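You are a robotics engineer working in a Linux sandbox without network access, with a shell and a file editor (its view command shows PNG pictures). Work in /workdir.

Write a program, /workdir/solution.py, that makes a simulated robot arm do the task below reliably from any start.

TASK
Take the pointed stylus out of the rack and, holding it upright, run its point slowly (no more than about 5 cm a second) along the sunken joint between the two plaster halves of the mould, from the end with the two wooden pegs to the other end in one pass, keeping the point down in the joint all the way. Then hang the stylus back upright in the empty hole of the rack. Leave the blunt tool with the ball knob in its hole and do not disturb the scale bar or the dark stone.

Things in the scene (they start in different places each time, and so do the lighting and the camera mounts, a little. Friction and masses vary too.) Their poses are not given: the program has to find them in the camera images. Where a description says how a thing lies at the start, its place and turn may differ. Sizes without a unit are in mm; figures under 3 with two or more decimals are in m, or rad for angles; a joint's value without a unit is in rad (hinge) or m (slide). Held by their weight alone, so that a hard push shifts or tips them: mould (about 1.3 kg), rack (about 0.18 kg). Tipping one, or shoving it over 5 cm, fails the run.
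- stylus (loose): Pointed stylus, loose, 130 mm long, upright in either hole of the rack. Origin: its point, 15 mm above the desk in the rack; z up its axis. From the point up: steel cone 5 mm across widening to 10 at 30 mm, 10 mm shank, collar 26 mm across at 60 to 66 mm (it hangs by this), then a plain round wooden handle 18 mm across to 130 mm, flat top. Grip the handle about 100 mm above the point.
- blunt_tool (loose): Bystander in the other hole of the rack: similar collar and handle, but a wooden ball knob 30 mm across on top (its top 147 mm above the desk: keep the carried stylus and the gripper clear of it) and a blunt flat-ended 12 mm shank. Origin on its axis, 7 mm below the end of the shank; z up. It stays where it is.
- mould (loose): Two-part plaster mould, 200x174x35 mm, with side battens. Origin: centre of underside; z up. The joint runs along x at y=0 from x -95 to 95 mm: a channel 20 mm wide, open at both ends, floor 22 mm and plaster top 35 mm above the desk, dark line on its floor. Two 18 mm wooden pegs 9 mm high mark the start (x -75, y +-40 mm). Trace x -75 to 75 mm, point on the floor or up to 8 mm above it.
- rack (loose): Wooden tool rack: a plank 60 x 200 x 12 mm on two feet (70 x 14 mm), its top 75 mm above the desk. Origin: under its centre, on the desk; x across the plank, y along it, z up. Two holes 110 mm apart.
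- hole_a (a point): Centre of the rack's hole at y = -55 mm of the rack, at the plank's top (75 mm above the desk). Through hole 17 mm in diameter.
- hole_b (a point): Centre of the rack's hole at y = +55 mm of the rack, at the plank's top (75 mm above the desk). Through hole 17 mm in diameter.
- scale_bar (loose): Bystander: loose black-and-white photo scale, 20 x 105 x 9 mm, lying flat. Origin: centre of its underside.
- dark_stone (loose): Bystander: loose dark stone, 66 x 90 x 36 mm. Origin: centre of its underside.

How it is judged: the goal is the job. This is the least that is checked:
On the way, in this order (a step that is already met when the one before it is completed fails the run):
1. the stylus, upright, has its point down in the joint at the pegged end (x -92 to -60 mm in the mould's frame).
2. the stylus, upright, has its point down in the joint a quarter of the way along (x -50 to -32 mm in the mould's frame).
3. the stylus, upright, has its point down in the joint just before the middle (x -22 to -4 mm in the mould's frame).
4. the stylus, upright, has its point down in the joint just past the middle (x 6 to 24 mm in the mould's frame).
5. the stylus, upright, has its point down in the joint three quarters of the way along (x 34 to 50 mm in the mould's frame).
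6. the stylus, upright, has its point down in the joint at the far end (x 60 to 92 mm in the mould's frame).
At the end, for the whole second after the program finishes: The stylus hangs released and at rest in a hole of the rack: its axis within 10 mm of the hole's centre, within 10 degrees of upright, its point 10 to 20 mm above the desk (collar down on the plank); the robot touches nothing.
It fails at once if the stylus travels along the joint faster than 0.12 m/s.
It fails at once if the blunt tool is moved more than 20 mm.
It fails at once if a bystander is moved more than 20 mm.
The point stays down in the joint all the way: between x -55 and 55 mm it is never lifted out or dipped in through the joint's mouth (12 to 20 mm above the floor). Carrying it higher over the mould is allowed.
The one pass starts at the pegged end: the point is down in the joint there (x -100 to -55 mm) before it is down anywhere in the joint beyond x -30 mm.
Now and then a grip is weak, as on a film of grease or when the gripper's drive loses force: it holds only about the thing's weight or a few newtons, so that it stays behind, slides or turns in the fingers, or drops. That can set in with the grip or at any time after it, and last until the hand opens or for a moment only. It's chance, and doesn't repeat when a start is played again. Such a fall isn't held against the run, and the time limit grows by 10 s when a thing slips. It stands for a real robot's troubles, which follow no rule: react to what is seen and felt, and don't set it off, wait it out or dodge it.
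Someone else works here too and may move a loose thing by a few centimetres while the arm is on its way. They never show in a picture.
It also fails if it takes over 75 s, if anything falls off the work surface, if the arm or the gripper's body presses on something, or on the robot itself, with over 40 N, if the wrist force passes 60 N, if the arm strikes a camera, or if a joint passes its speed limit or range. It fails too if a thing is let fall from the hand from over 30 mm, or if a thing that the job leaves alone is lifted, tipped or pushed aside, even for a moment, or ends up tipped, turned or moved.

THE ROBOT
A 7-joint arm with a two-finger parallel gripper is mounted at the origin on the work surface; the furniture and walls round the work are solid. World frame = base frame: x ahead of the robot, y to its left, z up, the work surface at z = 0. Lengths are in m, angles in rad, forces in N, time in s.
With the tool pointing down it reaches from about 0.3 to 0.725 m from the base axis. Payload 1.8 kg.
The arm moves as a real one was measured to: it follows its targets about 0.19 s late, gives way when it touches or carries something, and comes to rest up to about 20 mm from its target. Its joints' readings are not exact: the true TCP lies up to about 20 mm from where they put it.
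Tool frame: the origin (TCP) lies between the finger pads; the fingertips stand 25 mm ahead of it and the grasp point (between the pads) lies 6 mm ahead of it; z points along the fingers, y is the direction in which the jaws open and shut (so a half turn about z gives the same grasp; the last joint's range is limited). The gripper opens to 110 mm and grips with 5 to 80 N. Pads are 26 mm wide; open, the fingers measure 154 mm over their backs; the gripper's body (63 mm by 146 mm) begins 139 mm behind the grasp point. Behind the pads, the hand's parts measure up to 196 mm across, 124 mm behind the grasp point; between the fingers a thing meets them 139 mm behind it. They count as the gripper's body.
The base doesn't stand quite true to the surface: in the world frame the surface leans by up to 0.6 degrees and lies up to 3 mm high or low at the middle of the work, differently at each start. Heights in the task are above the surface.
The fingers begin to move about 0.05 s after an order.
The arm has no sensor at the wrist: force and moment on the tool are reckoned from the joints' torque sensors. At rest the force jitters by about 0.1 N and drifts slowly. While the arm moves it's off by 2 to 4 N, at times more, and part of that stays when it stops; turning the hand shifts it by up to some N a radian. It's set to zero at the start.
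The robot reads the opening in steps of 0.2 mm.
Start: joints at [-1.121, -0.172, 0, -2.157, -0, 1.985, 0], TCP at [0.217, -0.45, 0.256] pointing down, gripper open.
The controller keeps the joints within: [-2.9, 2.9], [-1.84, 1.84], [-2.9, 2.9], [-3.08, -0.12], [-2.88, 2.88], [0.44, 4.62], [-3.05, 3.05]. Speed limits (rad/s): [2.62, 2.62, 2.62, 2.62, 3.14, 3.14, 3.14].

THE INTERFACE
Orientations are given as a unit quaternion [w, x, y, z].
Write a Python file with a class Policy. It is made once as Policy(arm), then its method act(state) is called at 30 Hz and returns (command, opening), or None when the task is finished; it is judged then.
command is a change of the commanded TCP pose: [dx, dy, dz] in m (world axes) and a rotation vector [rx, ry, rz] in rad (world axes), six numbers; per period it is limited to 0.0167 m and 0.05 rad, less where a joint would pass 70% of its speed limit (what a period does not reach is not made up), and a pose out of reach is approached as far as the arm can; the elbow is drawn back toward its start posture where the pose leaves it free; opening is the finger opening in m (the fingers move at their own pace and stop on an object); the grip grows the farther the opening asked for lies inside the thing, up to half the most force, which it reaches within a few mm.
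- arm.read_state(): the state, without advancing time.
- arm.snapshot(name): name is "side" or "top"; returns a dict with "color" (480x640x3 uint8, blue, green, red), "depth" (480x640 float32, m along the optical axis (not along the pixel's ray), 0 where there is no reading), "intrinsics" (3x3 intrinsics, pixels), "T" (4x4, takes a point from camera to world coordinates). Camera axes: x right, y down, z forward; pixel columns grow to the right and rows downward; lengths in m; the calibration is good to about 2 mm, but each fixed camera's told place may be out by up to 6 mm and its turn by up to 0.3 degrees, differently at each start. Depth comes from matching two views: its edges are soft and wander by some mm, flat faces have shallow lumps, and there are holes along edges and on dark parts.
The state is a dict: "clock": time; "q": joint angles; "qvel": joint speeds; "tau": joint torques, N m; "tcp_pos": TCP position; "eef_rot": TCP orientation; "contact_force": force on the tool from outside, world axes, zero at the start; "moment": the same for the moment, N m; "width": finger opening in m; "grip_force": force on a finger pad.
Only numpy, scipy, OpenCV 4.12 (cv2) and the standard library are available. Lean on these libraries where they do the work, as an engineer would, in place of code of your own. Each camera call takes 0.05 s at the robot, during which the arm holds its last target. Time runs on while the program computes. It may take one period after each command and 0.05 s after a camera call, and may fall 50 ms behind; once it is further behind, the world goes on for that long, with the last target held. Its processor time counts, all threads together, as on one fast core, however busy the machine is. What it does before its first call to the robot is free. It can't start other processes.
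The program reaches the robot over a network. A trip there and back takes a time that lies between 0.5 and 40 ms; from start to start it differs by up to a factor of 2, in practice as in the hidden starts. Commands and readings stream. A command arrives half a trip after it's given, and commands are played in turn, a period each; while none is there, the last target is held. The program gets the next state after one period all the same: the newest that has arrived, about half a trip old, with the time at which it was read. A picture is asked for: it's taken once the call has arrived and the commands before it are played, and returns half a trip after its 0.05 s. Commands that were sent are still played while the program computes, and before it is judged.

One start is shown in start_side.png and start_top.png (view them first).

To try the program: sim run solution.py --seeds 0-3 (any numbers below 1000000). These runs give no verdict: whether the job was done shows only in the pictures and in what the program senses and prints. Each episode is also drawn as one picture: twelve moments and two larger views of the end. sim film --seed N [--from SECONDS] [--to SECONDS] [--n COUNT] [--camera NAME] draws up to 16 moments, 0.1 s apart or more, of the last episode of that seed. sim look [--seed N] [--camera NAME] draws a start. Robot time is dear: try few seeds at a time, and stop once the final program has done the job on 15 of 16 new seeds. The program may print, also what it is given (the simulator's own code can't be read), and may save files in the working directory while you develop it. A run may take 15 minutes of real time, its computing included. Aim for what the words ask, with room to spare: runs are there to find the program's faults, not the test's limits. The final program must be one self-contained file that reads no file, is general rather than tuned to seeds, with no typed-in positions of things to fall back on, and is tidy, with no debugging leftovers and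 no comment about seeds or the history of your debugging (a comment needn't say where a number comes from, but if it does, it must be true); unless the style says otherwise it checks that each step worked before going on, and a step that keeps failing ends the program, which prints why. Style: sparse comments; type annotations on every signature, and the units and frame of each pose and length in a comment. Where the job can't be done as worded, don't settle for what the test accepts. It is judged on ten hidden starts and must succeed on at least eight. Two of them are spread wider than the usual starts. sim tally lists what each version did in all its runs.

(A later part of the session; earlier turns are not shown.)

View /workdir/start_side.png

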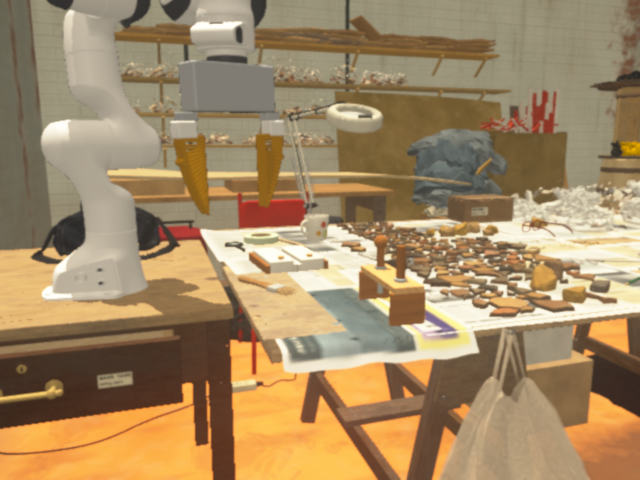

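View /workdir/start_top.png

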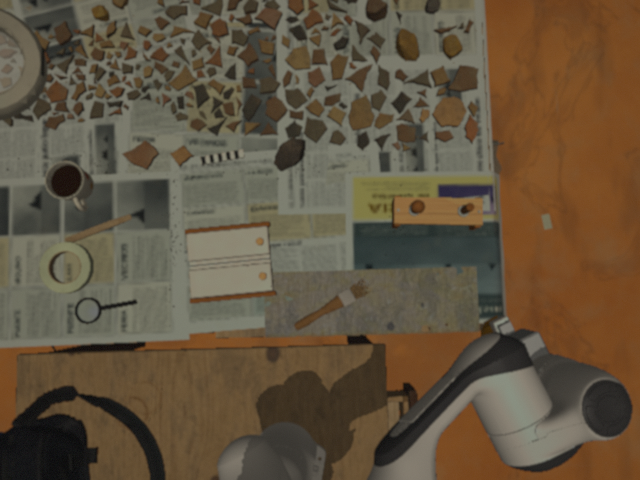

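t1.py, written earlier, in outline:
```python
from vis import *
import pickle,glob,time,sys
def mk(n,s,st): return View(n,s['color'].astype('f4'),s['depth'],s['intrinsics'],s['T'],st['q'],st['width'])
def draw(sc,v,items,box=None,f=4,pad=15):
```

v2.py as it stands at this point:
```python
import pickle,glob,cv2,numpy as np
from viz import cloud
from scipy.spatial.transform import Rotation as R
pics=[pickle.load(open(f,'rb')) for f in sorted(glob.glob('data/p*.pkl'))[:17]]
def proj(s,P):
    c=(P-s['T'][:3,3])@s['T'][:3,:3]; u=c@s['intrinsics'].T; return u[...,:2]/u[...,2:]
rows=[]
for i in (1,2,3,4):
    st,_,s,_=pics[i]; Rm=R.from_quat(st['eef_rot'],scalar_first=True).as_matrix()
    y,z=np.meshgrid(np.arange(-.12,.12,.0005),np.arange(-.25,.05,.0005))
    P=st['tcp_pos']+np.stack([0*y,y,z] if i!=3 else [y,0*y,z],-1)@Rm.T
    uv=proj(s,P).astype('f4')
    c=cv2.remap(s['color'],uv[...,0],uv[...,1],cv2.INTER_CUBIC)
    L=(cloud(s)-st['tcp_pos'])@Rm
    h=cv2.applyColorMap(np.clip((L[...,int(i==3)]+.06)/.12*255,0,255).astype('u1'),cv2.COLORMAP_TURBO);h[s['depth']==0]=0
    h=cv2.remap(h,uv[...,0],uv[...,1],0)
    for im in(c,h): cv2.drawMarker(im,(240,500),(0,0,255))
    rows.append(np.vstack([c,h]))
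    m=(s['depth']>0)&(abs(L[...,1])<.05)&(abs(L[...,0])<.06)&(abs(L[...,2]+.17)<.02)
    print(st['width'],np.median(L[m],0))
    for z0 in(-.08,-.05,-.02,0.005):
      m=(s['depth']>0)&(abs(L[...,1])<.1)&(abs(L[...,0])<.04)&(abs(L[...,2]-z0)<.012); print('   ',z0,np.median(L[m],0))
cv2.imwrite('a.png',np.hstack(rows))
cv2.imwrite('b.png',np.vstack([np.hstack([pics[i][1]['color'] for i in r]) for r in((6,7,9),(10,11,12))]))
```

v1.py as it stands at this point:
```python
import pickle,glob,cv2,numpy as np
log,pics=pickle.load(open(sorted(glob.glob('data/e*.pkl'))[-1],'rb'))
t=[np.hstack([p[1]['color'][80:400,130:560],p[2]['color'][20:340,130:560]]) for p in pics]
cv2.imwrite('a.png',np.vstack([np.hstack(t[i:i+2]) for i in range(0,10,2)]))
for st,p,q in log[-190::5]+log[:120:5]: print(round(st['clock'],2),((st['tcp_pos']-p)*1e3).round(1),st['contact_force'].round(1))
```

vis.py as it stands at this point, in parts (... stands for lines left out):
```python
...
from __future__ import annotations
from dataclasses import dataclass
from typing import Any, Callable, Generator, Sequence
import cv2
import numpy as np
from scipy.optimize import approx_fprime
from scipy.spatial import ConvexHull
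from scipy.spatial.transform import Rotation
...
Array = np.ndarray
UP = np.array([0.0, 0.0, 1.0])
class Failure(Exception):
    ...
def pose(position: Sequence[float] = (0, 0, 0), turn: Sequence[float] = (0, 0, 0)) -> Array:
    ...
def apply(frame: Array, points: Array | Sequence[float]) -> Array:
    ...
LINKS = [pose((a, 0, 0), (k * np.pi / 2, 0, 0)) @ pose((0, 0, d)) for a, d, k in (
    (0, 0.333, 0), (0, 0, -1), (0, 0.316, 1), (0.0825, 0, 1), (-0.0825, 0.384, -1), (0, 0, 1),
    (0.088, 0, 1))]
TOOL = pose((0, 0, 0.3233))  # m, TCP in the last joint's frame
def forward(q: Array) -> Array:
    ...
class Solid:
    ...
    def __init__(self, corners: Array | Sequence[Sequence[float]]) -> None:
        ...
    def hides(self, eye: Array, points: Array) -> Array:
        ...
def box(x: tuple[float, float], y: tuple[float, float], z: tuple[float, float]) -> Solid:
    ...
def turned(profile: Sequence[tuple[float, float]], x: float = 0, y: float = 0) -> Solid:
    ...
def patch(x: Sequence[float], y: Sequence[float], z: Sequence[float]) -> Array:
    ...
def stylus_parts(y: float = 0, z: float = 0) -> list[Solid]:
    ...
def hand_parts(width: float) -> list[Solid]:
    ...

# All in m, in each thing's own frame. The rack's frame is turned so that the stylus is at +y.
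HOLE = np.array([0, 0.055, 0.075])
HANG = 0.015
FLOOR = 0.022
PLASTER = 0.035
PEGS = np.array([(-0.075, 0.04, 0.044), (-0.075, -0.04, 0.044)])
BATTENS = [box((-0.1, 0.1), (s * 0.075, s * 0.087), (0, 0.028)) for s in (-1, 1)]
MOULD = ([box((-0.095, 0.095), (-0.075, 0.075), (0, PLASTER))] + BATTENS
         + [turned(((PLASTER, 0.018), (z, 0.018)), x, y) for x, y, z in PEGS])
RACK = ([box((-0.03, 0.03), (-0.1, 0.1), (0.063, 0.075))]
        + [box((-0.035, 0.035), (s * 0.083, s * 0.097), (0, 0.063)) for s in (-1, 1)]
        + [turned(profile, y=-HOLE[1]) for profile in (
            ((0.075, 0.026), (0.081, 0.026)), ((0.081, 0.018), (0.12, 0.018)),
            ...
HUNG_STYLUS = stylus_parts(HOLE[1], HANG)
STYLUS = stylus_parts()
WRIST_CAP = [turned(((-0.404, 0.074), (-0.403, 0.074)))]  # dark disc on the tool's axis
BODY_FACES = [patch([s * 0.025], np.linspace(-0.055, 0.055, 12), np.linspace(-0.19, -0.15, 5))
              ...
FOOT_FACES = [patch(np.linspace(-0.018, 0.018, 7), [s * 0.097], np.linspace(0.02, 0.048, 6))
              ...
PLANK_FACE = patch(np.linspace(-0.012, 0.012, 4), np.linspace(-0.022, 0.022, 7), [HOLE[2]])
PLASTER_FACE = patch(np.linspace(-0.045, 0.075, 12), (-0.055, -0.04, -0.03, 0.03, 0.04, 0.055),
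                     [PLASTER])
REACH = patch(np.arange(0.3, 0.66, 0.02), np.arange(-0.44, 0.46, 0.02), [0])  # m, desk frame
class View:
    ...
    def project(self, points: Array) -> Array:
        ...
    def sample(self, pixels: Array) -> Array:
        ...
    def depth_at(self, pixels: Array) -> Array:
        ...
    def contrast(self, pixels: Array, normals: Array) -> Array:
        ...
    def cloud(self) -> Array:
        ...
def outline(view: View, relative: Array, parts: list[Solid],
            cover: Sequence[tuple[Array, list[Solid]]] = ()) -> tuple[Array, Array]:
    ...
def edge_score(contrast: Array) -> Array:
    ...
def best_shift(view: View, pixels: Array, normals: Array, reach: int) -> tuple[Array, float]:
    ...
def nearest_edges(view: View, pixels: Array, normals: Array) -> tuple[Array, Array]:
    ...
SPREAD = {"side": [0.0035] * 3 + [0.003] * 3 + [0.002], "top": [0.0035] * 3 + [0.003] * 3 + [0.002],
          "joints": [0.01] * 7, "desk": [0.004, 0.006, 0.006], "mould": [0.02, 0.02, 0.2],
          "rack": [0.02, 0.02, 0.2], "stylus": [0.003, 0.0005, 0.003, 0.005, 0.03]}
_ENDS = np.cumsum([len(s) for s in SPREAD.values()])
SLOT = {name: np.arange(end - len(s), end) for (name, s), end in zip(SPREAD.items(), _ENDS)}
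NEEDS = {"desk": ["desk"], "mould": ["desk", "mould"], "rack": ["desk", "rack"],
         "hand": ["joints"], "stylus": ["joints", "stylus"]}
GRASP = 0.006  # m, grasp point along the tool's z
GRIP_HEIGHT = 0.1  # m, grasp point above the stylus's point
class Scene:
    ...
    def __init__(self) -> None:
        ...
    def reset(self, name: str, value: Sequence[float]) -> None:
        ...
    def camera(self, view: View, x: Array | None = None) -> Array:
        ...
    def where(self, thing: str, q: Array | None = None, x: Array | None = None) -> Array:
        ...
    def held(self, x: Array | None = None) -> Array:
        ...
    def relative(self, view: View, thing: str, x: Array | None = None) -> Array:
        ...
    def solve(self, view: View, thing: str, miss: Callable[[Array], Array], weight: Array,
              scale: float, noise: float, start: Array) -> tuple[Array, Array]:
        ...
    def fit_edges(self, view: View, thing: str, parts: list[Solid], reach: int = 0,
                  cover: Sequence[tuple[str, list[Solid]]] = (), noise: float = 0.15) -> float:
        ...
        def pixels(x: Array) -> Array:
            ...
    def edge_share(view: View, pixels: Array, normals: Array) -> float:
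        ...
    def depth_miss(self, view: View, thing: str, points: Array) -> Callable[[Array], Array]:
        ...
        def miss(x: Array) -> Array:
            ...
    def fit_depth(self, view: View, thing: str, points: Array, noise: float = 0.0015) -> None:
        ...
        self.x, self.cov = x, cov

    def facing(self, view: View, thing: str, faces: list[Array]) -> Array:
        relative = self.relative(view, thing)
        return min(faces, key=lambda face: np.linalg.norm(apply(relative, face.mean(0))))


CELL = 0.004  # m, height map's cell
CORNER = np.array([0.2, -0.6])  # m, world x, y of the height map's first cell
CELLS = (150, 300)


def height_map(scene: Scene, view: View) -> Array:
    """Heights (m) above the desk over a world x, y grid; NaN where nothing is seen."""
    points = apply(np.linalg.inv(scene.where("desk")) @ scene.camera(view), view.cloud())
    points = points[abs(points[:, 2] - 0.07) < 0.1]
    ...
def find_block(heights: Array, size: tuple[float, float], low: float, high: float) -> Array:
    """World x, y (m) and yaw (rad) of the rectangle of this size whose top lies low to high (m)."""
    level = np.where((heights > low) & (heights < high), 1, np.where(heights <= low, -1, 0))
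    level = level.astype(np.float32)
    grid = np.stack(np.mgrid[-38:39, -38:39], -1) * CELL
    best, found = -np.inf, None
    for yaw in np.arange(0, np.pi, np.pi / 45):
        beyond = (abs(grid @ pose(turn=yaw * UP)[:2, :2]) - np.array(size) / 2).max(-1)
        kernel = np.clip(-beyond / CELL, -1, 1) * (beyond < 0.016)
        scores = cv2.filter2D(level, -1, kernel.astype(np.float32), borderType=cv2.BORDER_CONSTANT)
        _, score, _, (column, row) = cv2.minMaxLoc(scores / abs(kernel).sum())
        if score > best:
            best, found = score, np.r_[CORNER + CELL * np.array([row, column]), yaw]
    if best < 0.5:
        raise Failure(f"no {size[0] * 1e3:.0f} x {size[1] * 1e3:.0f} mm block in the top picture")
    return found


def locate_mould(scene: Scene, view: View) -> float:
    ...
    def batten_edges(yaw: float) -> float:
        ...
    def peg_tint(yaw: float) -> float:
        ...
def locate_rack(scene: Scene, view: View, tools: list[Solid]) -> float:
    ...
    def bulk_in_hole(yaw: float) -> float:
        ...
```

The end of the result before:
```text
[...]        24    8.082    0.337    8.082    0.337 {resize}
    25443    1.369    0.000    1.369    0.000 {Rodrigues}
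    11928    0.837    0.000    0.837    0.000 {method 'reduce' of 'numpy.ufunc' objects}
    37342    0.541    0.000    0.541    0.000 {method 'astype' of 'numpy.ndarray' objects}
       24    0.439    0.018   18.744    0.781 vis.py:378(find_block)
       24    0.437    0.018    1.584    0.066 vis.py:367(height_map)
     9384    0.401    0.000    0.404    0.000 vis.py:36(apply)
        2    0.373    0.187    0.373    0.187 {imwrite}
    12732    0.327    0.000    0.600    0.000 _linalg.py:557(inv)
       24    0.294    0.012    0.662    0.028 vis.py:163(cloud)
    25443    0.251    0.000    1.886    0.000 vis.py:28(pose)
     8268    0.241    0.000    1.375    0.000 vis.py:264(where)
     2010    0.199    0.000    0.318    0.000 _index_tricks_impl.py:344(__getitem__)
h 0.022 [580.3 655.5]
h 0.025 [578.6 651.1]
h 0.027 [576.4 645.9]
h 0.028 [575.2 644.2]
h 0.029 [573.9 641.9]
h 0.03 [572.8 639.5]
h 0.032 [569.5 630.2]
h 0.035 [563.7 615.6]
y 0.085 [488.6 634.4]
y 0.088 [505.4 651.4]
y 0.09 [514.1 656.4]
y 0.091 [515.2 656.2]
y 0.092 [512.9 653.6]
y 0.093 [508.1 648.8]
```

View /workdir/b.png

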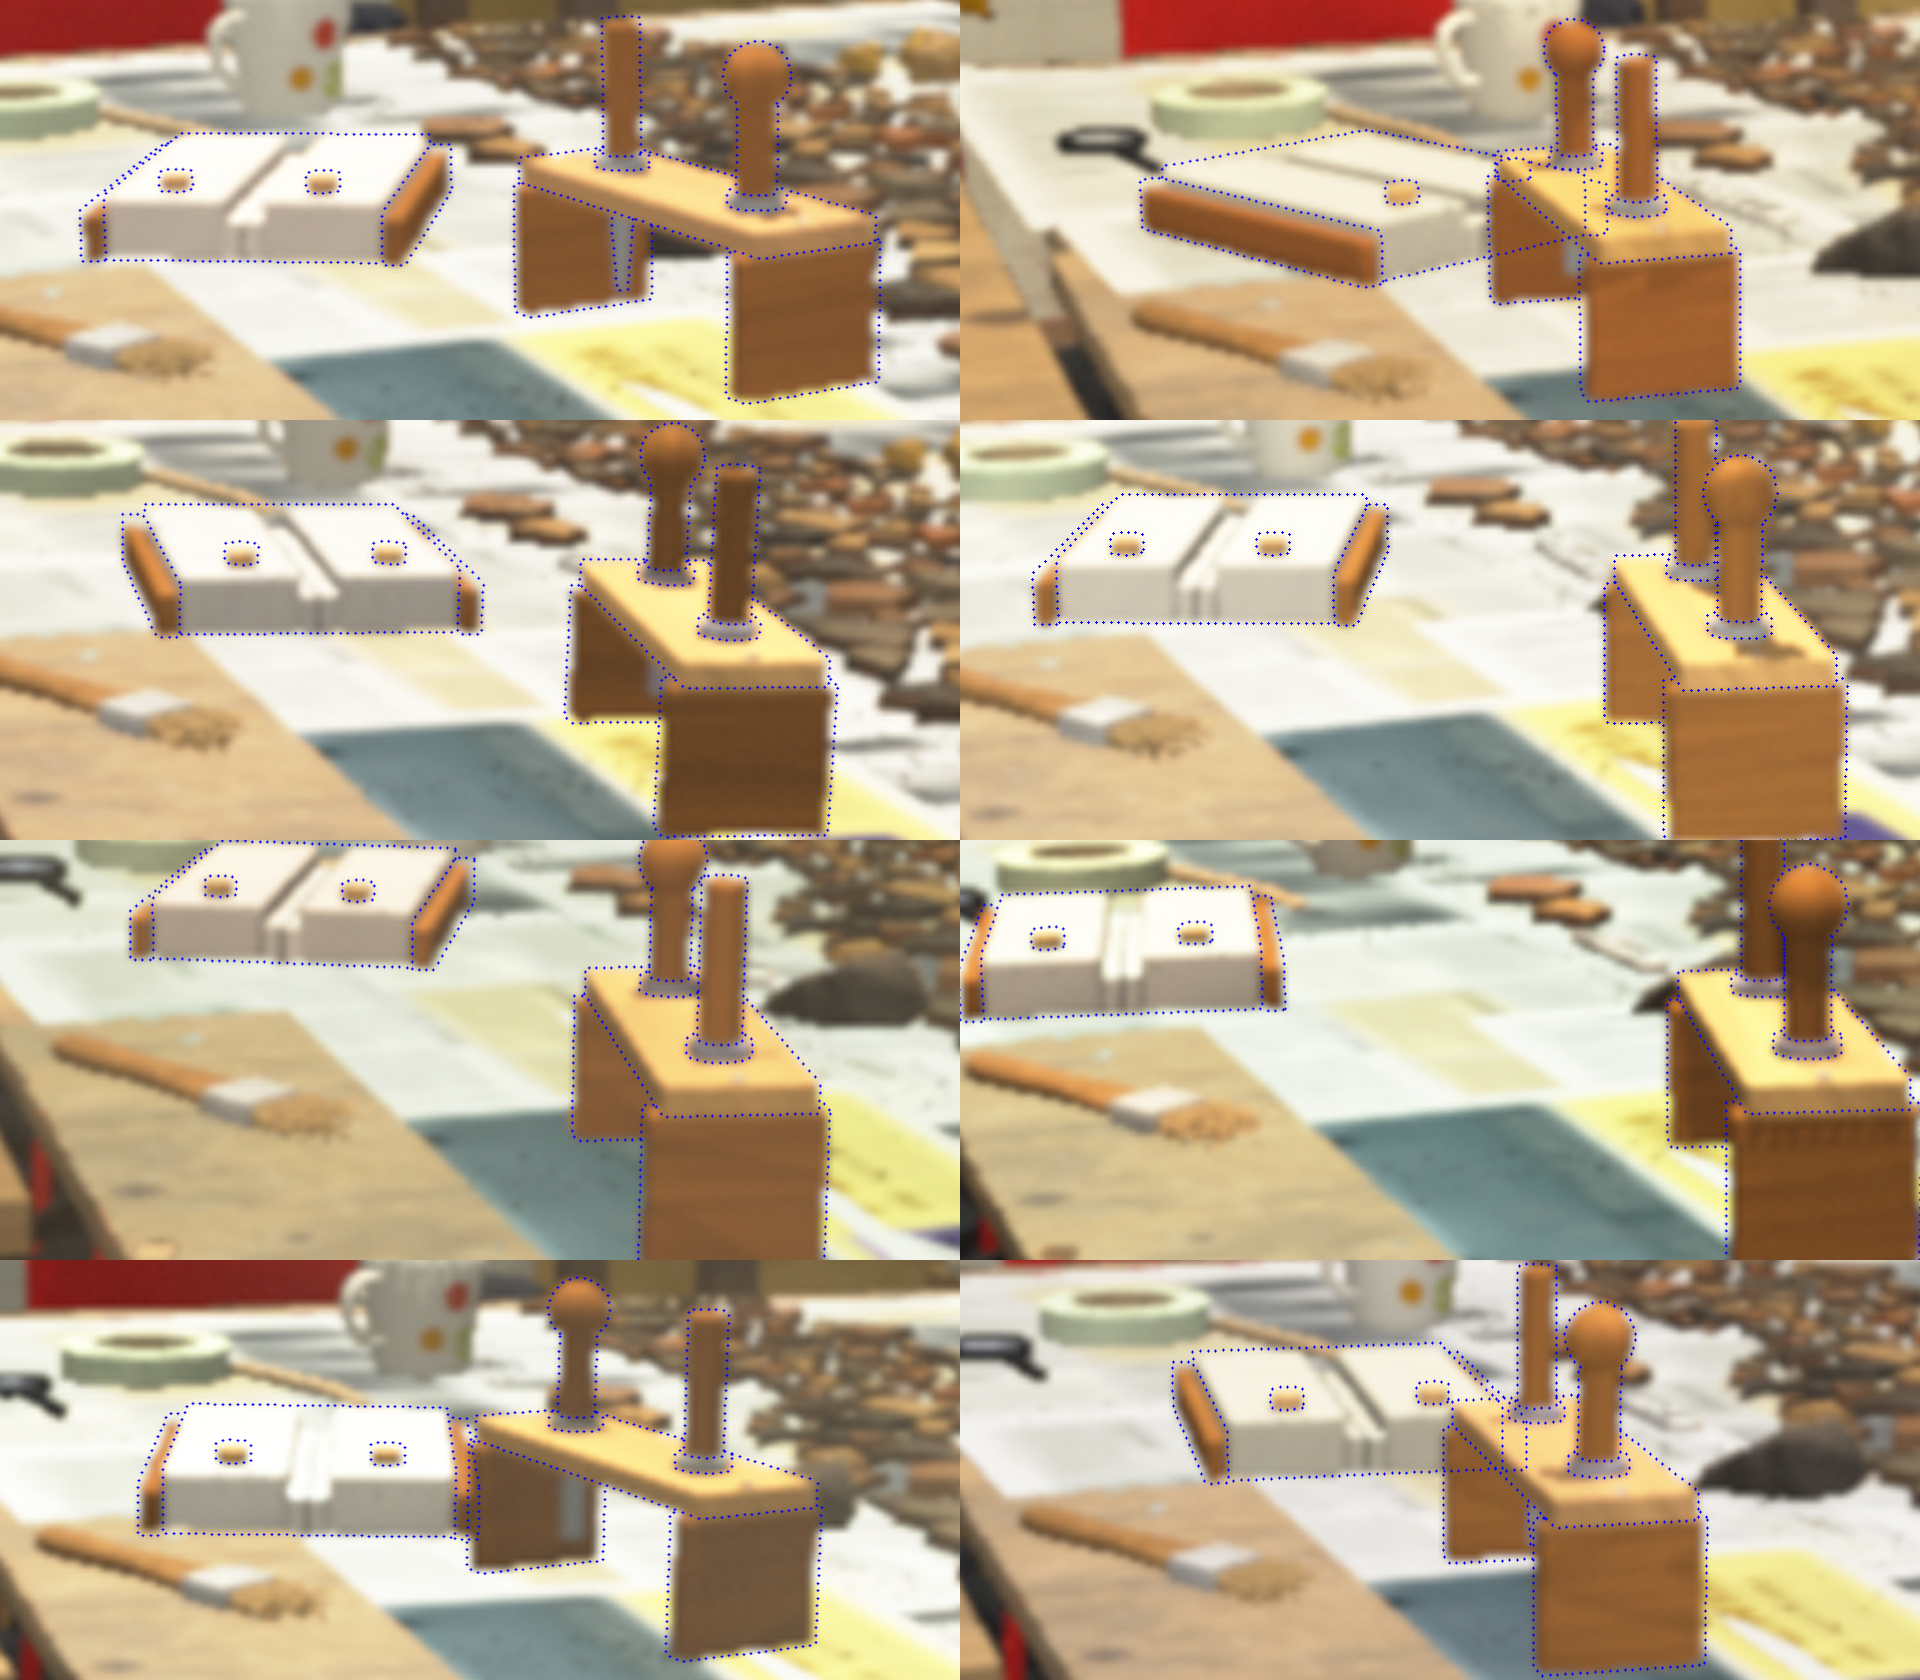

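```bash
cd /workdir; sed -i 's/(0, 0.028)) for s/(0, 0.024)) for s/; s/^CELL = 0.004/CELL = 0.006/; s/^CELLS = (150, 300)/CELLS = (95, 185)/; s/np.mgrid\[-38:39, -38:39\]/np.mgrid[-25:26, -25:26]/; s/np.pi \/ 45/np.pi \/ 36/; s/beyond < 0.016/beyond < 0.018/; s/np.array(\[0.2, -0.6\])/np.array([0.22, -0.58])/' vis.py
export OMP_NUM_THREADS=1 OPENBLAS_NUM_THREADS=1
cat > t3.py <<'E'
from t1 import *
import vis,copy
F=sorted(glob.glob('data/p*.pkl'))
sets=[pickle.load(open(sorted(glob.glob('data/e*.pkl'))[0],'rb'))[1],[pickle.load(open(f,'rb')) for f in F[:17]],[pickle.load(open(f,'rb')) for f in F[17:34]]]
A=[];B=[];caps=[]
for pics in sets:
    p=pics[0];t0=time.time();sc,r=init([mk('top',p[1],p[0])],[mk('side',s,p[0]) for s in p[2:]]);print(time.time()-t0,r)
    Q=[]
    for i,p in enumerate(pics):
        if pics is not sets[0] and 1<=i<=4: continue
        st=p[0];t=mk('top',p[1],st);ss=[mk('side',s,st) for s in p[2:]];s=ss[0]
        tip=lambda: apply(sc.where('hand',st['q']),(0,0,.106))*1e3
        a=tip();t0=time.time()
        sh=sc.fit_edges(s,'hand',hand_parts(st['width']),14 if i==0 else 6);b=tip()
        for s in ss: sc.fit_depth(s,'hand',sc.facing(s,'hand',BODY_FACES))
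        c=tip();Q.append((st,t,ss))
        print(i,'%.2f %.2f'%(sh,time.time()-t0),b-a,c-b,c-apply(forward(st['q']),(0,0,.106))*1e3)
    print(*[sc.x[SLOT[k]]*1e3 for k in('side','top','joints')])
    for st,t,ss in Q:
        s=ss[0];rel=sc.relative(s,'hand');o=[]
        for parts in (hand_parts(st['width'])[:1],hand_parts(st['width'])[1:]):
            pts,n=outline(s,rel,parts);uv=s.project(apply(rel,pts));off,w=nearest_edges(s,uv,n);w=w/(1+off**2)**2
            o.append(np.linalg.lstsq(np.c_[n,np.ones(len(n))]*w[:,None]**.5,off*w**.5)[0]*rel[2,3]/.542)
        dm=[np.median(sc.depth_miss(s,'hand',sc.facing(s,'hand',BODY_FACES))(sc.x))*1e3 for s in ss]
        P=apply(np.linalg.inv(sc.relative(t,'hand')),t.cloud());m=(np.hypot(P[:,0],P[:,1])<.025)&(P[:,2]<-.3)
        print(*o,np.array(dm),np.median(P[m,2]).round(4))
        caps.append((sc,t))
        A.append(draw(sc,s,[('hand',hand_parts(st['width']))],(320,420),3));B.append(draw(sc,t,[('hand',WRIST_CAP)],(320,320),4))
for n,X in(('a',A),('b',B)): cv2.imwrite(n+'.png',np.vstack([np.hstack(X[i:i+6]) for i in range(0,36,9)]))
pickle.dump([(c.x,t) for c,t in caps[10:23]],open('caps.pkl','wb'))
E
python3 t3.py
```

View /workdir/a.png

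View /workdir/b.png

```text
1.2166163921356201 [0.9508196721311475, 0.8092105263157895, 0.7816091954022989, 0.7657142857142857]
0 0.67 0.08 [ 7.6  4.3 -6.2] [0.5 1.3 0.1] [ 8.1  5.6 -6.1]
1 0.82 0.06 [ 0.3  4.3 -0.8] [-1.1  0.1  0.1] [ 2.  15.5 -7.6]
2 0.86 0.04 [-0.9  1.1 -1.6] [-0.8 -0.3  0.3] [ -4.   14.1 -13.2]
3 0.65 0.06 [-0.2  0.1  0.5] [ 0.1 -0.1 -0.1] [ 6.6 15.6 -0.7]
4 0.71 0.06 [ 0.1 -0.6 -0.1] [ 0.  -0.   0.1] [-1.3  7.9 -8.3]
5 0.75 0.05 [-0.2 -0.5 -0.2] [ 0. -0.  0.] [-6.6 -1.9 -8.3]
6 0.72 0.07 [ 0.5 -0.1  0.3] [-0.1 -0.1 -0. ] [-1.7 10.7 -1.6]
7 0.84 0.10 [ 0.1 -0.1  0.1] [-0.1 -0.1  0.1] [-14.3   8.2 -10.4]
8 0.92 0.10 [-0.  0. -0.] [ 0. -0. -0.] [-6.6 12.1 -6.7]
9 0.92 0.09 [-0.1 -0.  -0.1] [-0.1 -0.  -0. ] [-10.3   9.5  -6.9]
[-1.2 -0.1  0.6  0.2  0.7 -3.2  3.1] [ 0.3  2.1  0.9 -1.2 -1.3 -0.8  2.8] [  2.    5.5   5.1 -10.2  30.8   2.5  22.5]
[-0.1  0.1 -0.1] [0.1 0.4 0. ] [-0.2] -0.4041
[-0.1 -0.1 -0.4] [-0.1  0.6 -0.1] [0.9] -0.403
[-0.5  0.2 -0.9] [-0.   0.7  0.1] [0.5] -0.4037
[-0.  -0.1 -1. ] [-0.  -0.2  0. ] [0.9] -0.4032
[-0.3 -0.4 -0.7] [ 0.  -0.2 -0.4] [-0.4] -0.4007
[ 0.1  0.1 -0.5] [-0.1  0.2 -0.3] [-0.2] -0.4017
[ 0.3  0.4 -0.1] [ 0.5 -0.7  0.1] [1.2] -0.4022
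[-0.5 -0.4 -0.5] [ 0.2  0.3 -0.1] [-0.1] -0.4037
[-0.3 -0.3  0.2] [-0.   0.4  0.1] [-0.3] -0.4042
[-0.4 -0.3  0.1] [ 0.1  0.6 -0.1] [1.7] -0.4046
1.4945213794708252 [0.8924731182795699, 0.9138576779026217, 0.9107142857142857, 0.8116883116883117]
0 0.76 0.11 [ 5.7  3.6 -7.2] [1.2 3.2 0.4] [ 6.9  6.8 -6.7]
5 0.67 0.08 [ 0.1 -1.4  0.7] [ 0.1 -0.   0. ] [ 7.5  6.5 -6.4]
6 0.79 0.09 [ 0.6  5.  -0. ] [-0.2  0.1  0. ] [ 3.3 14.8 -6.4]
7 0.81 0.09 [-0.4  0.2 -0.1] [ 0.1  0.  -0. ] [-2.2 15.4 -6.5]
8 0.83 0.08 [-0.1  0.1  0. ] [ 0. -0.  0.] [ 3.  15.  -6.9]
9 0.78 0.09 [ 0.1  0.  -0.2] [0.1 0.1 0.1] [-2.1 12.4 -6.5]
10 0.81 0.09 [-0.  -0.1  0. ] [0.4 0.2 0.3] [-6.4  9.8 -5.8]
11 0.79 0.08 [-0.2 -0.1 -0. ] [0.3 0.3 0.2] [-9.4  8.3 -5.7]
12 0.79 0.09 [-0.4 -0.4 -0.3] [ 0.  0. -0.] [-11.8   9.9  -6.6]
13 0.82 0.09 [-0.  -0.1  0. ] [0.1 0.1 0.1] [-10.1   8.   -5.9]
14 0.75 0.08 [-0.1 -0.  -0. ] [0. 0. 0.] [-7.2  9.7 -5.5]
15 0.80 0.09 [-0.2  0.1 -0. ] [-0.1 -0.1  0. ] [-7.9  8.  -5.5]
16 0.89 0.09 [ 0.  -0.1 -0. ] [-0.  0. -0.] [-6.6 10.4 -6. ]
[-1.5 -1.7  1.9  0.2 -3.   1.5 -0.8] [ 3.3 -1.  -1.8  2.   2.3  1.3  2. ] [ 4.4  5.5  7.7 -8.2 20.2  1.5 19.2]
[0.2 0.1 0.2] [ 0.2  0.2 -0. ] [-0.6 -1.1] -0.4016
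[-0.5 -0.3  0.3] [0.1 0.5 0.2] [ 0.1 -0.4] -0.4023
[-0.2 -0.3 -0.5] [-0.3  1.   0.3] [0.7 1.3] -0.4019
[ 0.3 -0.5 -0.6] [-0.3  1.2  0.2] [1.6 0.6] -0.4021
[-0.2 -0.6 -0.6] [-0.2  1.1  0.3] [0.3 0.4] -0.4016
[-0.2 -0.5  0.1] [-0.1  1.   0.4] [-0.3  0. ] -0.4022
[-0.6 -0.3  0.2] [0.2 1.2 0.7] [-1.1 -1.1] -0.4029
[ 1.  -0.3  0.1] [-0.3  1.   0.8] [-1.7 -1.5] -0.4031
[0.9 0.3 0.4] [0.4 0.7 0.6] [-1.4  0.9] -0.4028
[ 0.2 -0.1 -0.2] [0.3 1.1 0.5] [-2.  -0.7] -0.4031
[ 0.1 -0.2  0.5] [0.1 1.3 0.4] [-0.3 -2.4] -0.4019
[ 0.9 -0.6  0.3] [-0.4  0.3 -0.1] [1.3 1.7] -0.4027
[-0.6 -0.3  0.2] [ 0.1  0.2 -0.1] [-2.2 -0.9] -0.4024
0.9419031143188477 [0.9194444444444444, 0.8, 0.7671232876712328, 0.7637362637362637]
0 0.78 0.05 [ 8.1  4.5 -5.3] [1.  2.7 0.3] [ 9.1  7.2 -5. ]
5 0.63 0.05 [ 1.4  0.5 -1. ] [ 0.1 -0.   0.1] [10.9  9.  -6.3]
6 0.87 0.07 [0.2 2.6 0.5] [-0.1  0.   0. ] [ 4.8 16.3 -5.9]
7 0.90 0.05 [-0.2 -0.2 -0. ] [ 0.  0. -0.] [-1.1 16.9 -5.9]
8 0.80 0.05 [ 0.1 -0.1  0.1] [-0.  0. -0.] [ 4.6 15.9 -6.2]
9 0.76 0.05 [ 0.1 -0.1  0.1] [-0. -0. -0.] [-0.7 13.6 -5.3]
10 0.82 0.05 [-0.1 -0.1  0.1] [0.2 0.1 0.2] [-5.5 11.2 -4.7]
11 0.84 0.08 [-0.4 -0.3 -0. ] [-0. -0. -0.] [-9.3  9.2 -4.8]
12 0.83 0.09 [-0.2 -0.3 -0.2] [0. 0. 0.] [-11.7  10.8  -5.5]
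13 0.84 0.09 [-0.2 -0.1 -0. ] [-0.1 -0.  -0. ] [-10.2   8.9  -5.1]
14 0.81 0.09 [-0.1 -0.   0. ] [-0.  0. -0.] [-7.1 10.7 -4.8]
15 0.89 0.08 [-0.1  0.1 -0.1] [-0.  -0.1  0. ] [-8.1  9.3 -4.9]
16 0.91 0.12 [ 0.  -0.1 -0. ] [0. 0. 0.] [-6.5 11.6 -5.2]
[ 0.7 -0.6 -1.5 -3.6  0.6  1.7 -1.6] [ 0.   1.4 -1.1 -1.7 -0.6 -0.1  2.1] [ 5.8  4.1  5.8 -7.7 24.   0.5 17. ]
[-0.  -0.1 -0. ] [ 0.2  0.3 -0.1] [-0.6 -0.6] -0.4035
[-0.2  0.  -0.4] [0.1 0.5 0.1] [-0.7 -0.1] -0.4058
[-0.9 -0.5 -0.2] [-0.1  1.3  0. ] [-0.4 -0. ] -0.4039
[-0.4 -0.6 -0.3] [-0.2  1.2  0.3] [-0.3 -0.3] -0.4044
[-0.7 -0.3 -0.2] [0.  1.1 0.3] [ 0.4 -0.4] -0.4039
[ 0.2 -0.1  0.1] [0.1 0.5 0.5] [1.5 0.2] -0.4046
[-0.1 -0.2  0.3] [0.2 1.4 0.7] [-0.6 -1.7] -0.4048
[ 0.3 -0.1  0.4] [0.6 1.5 0.5] [ 0.6 -1. ] -0.4058
[ 0.3 -0.1  0.2] [0.5 1.3 0.5] [-2.3  1.6] -0.4046
[ 1.8 -0.1  0.4] [-0.1  0.8  0.5] [0.8 0.6] -0.4058
[ 0.8 -0.2  0.6] [0.  1.2 0.3] [0.6 0.7] -0.4047
[ 0.2 -0.6  0.2] [-0.3  0.  -0.1] [1.1 1. ] -0.4044
[-0.3 -0.3  0.7] [ 0.4 -0.1 -0. ] [0.4 1.1] -0.4047
```

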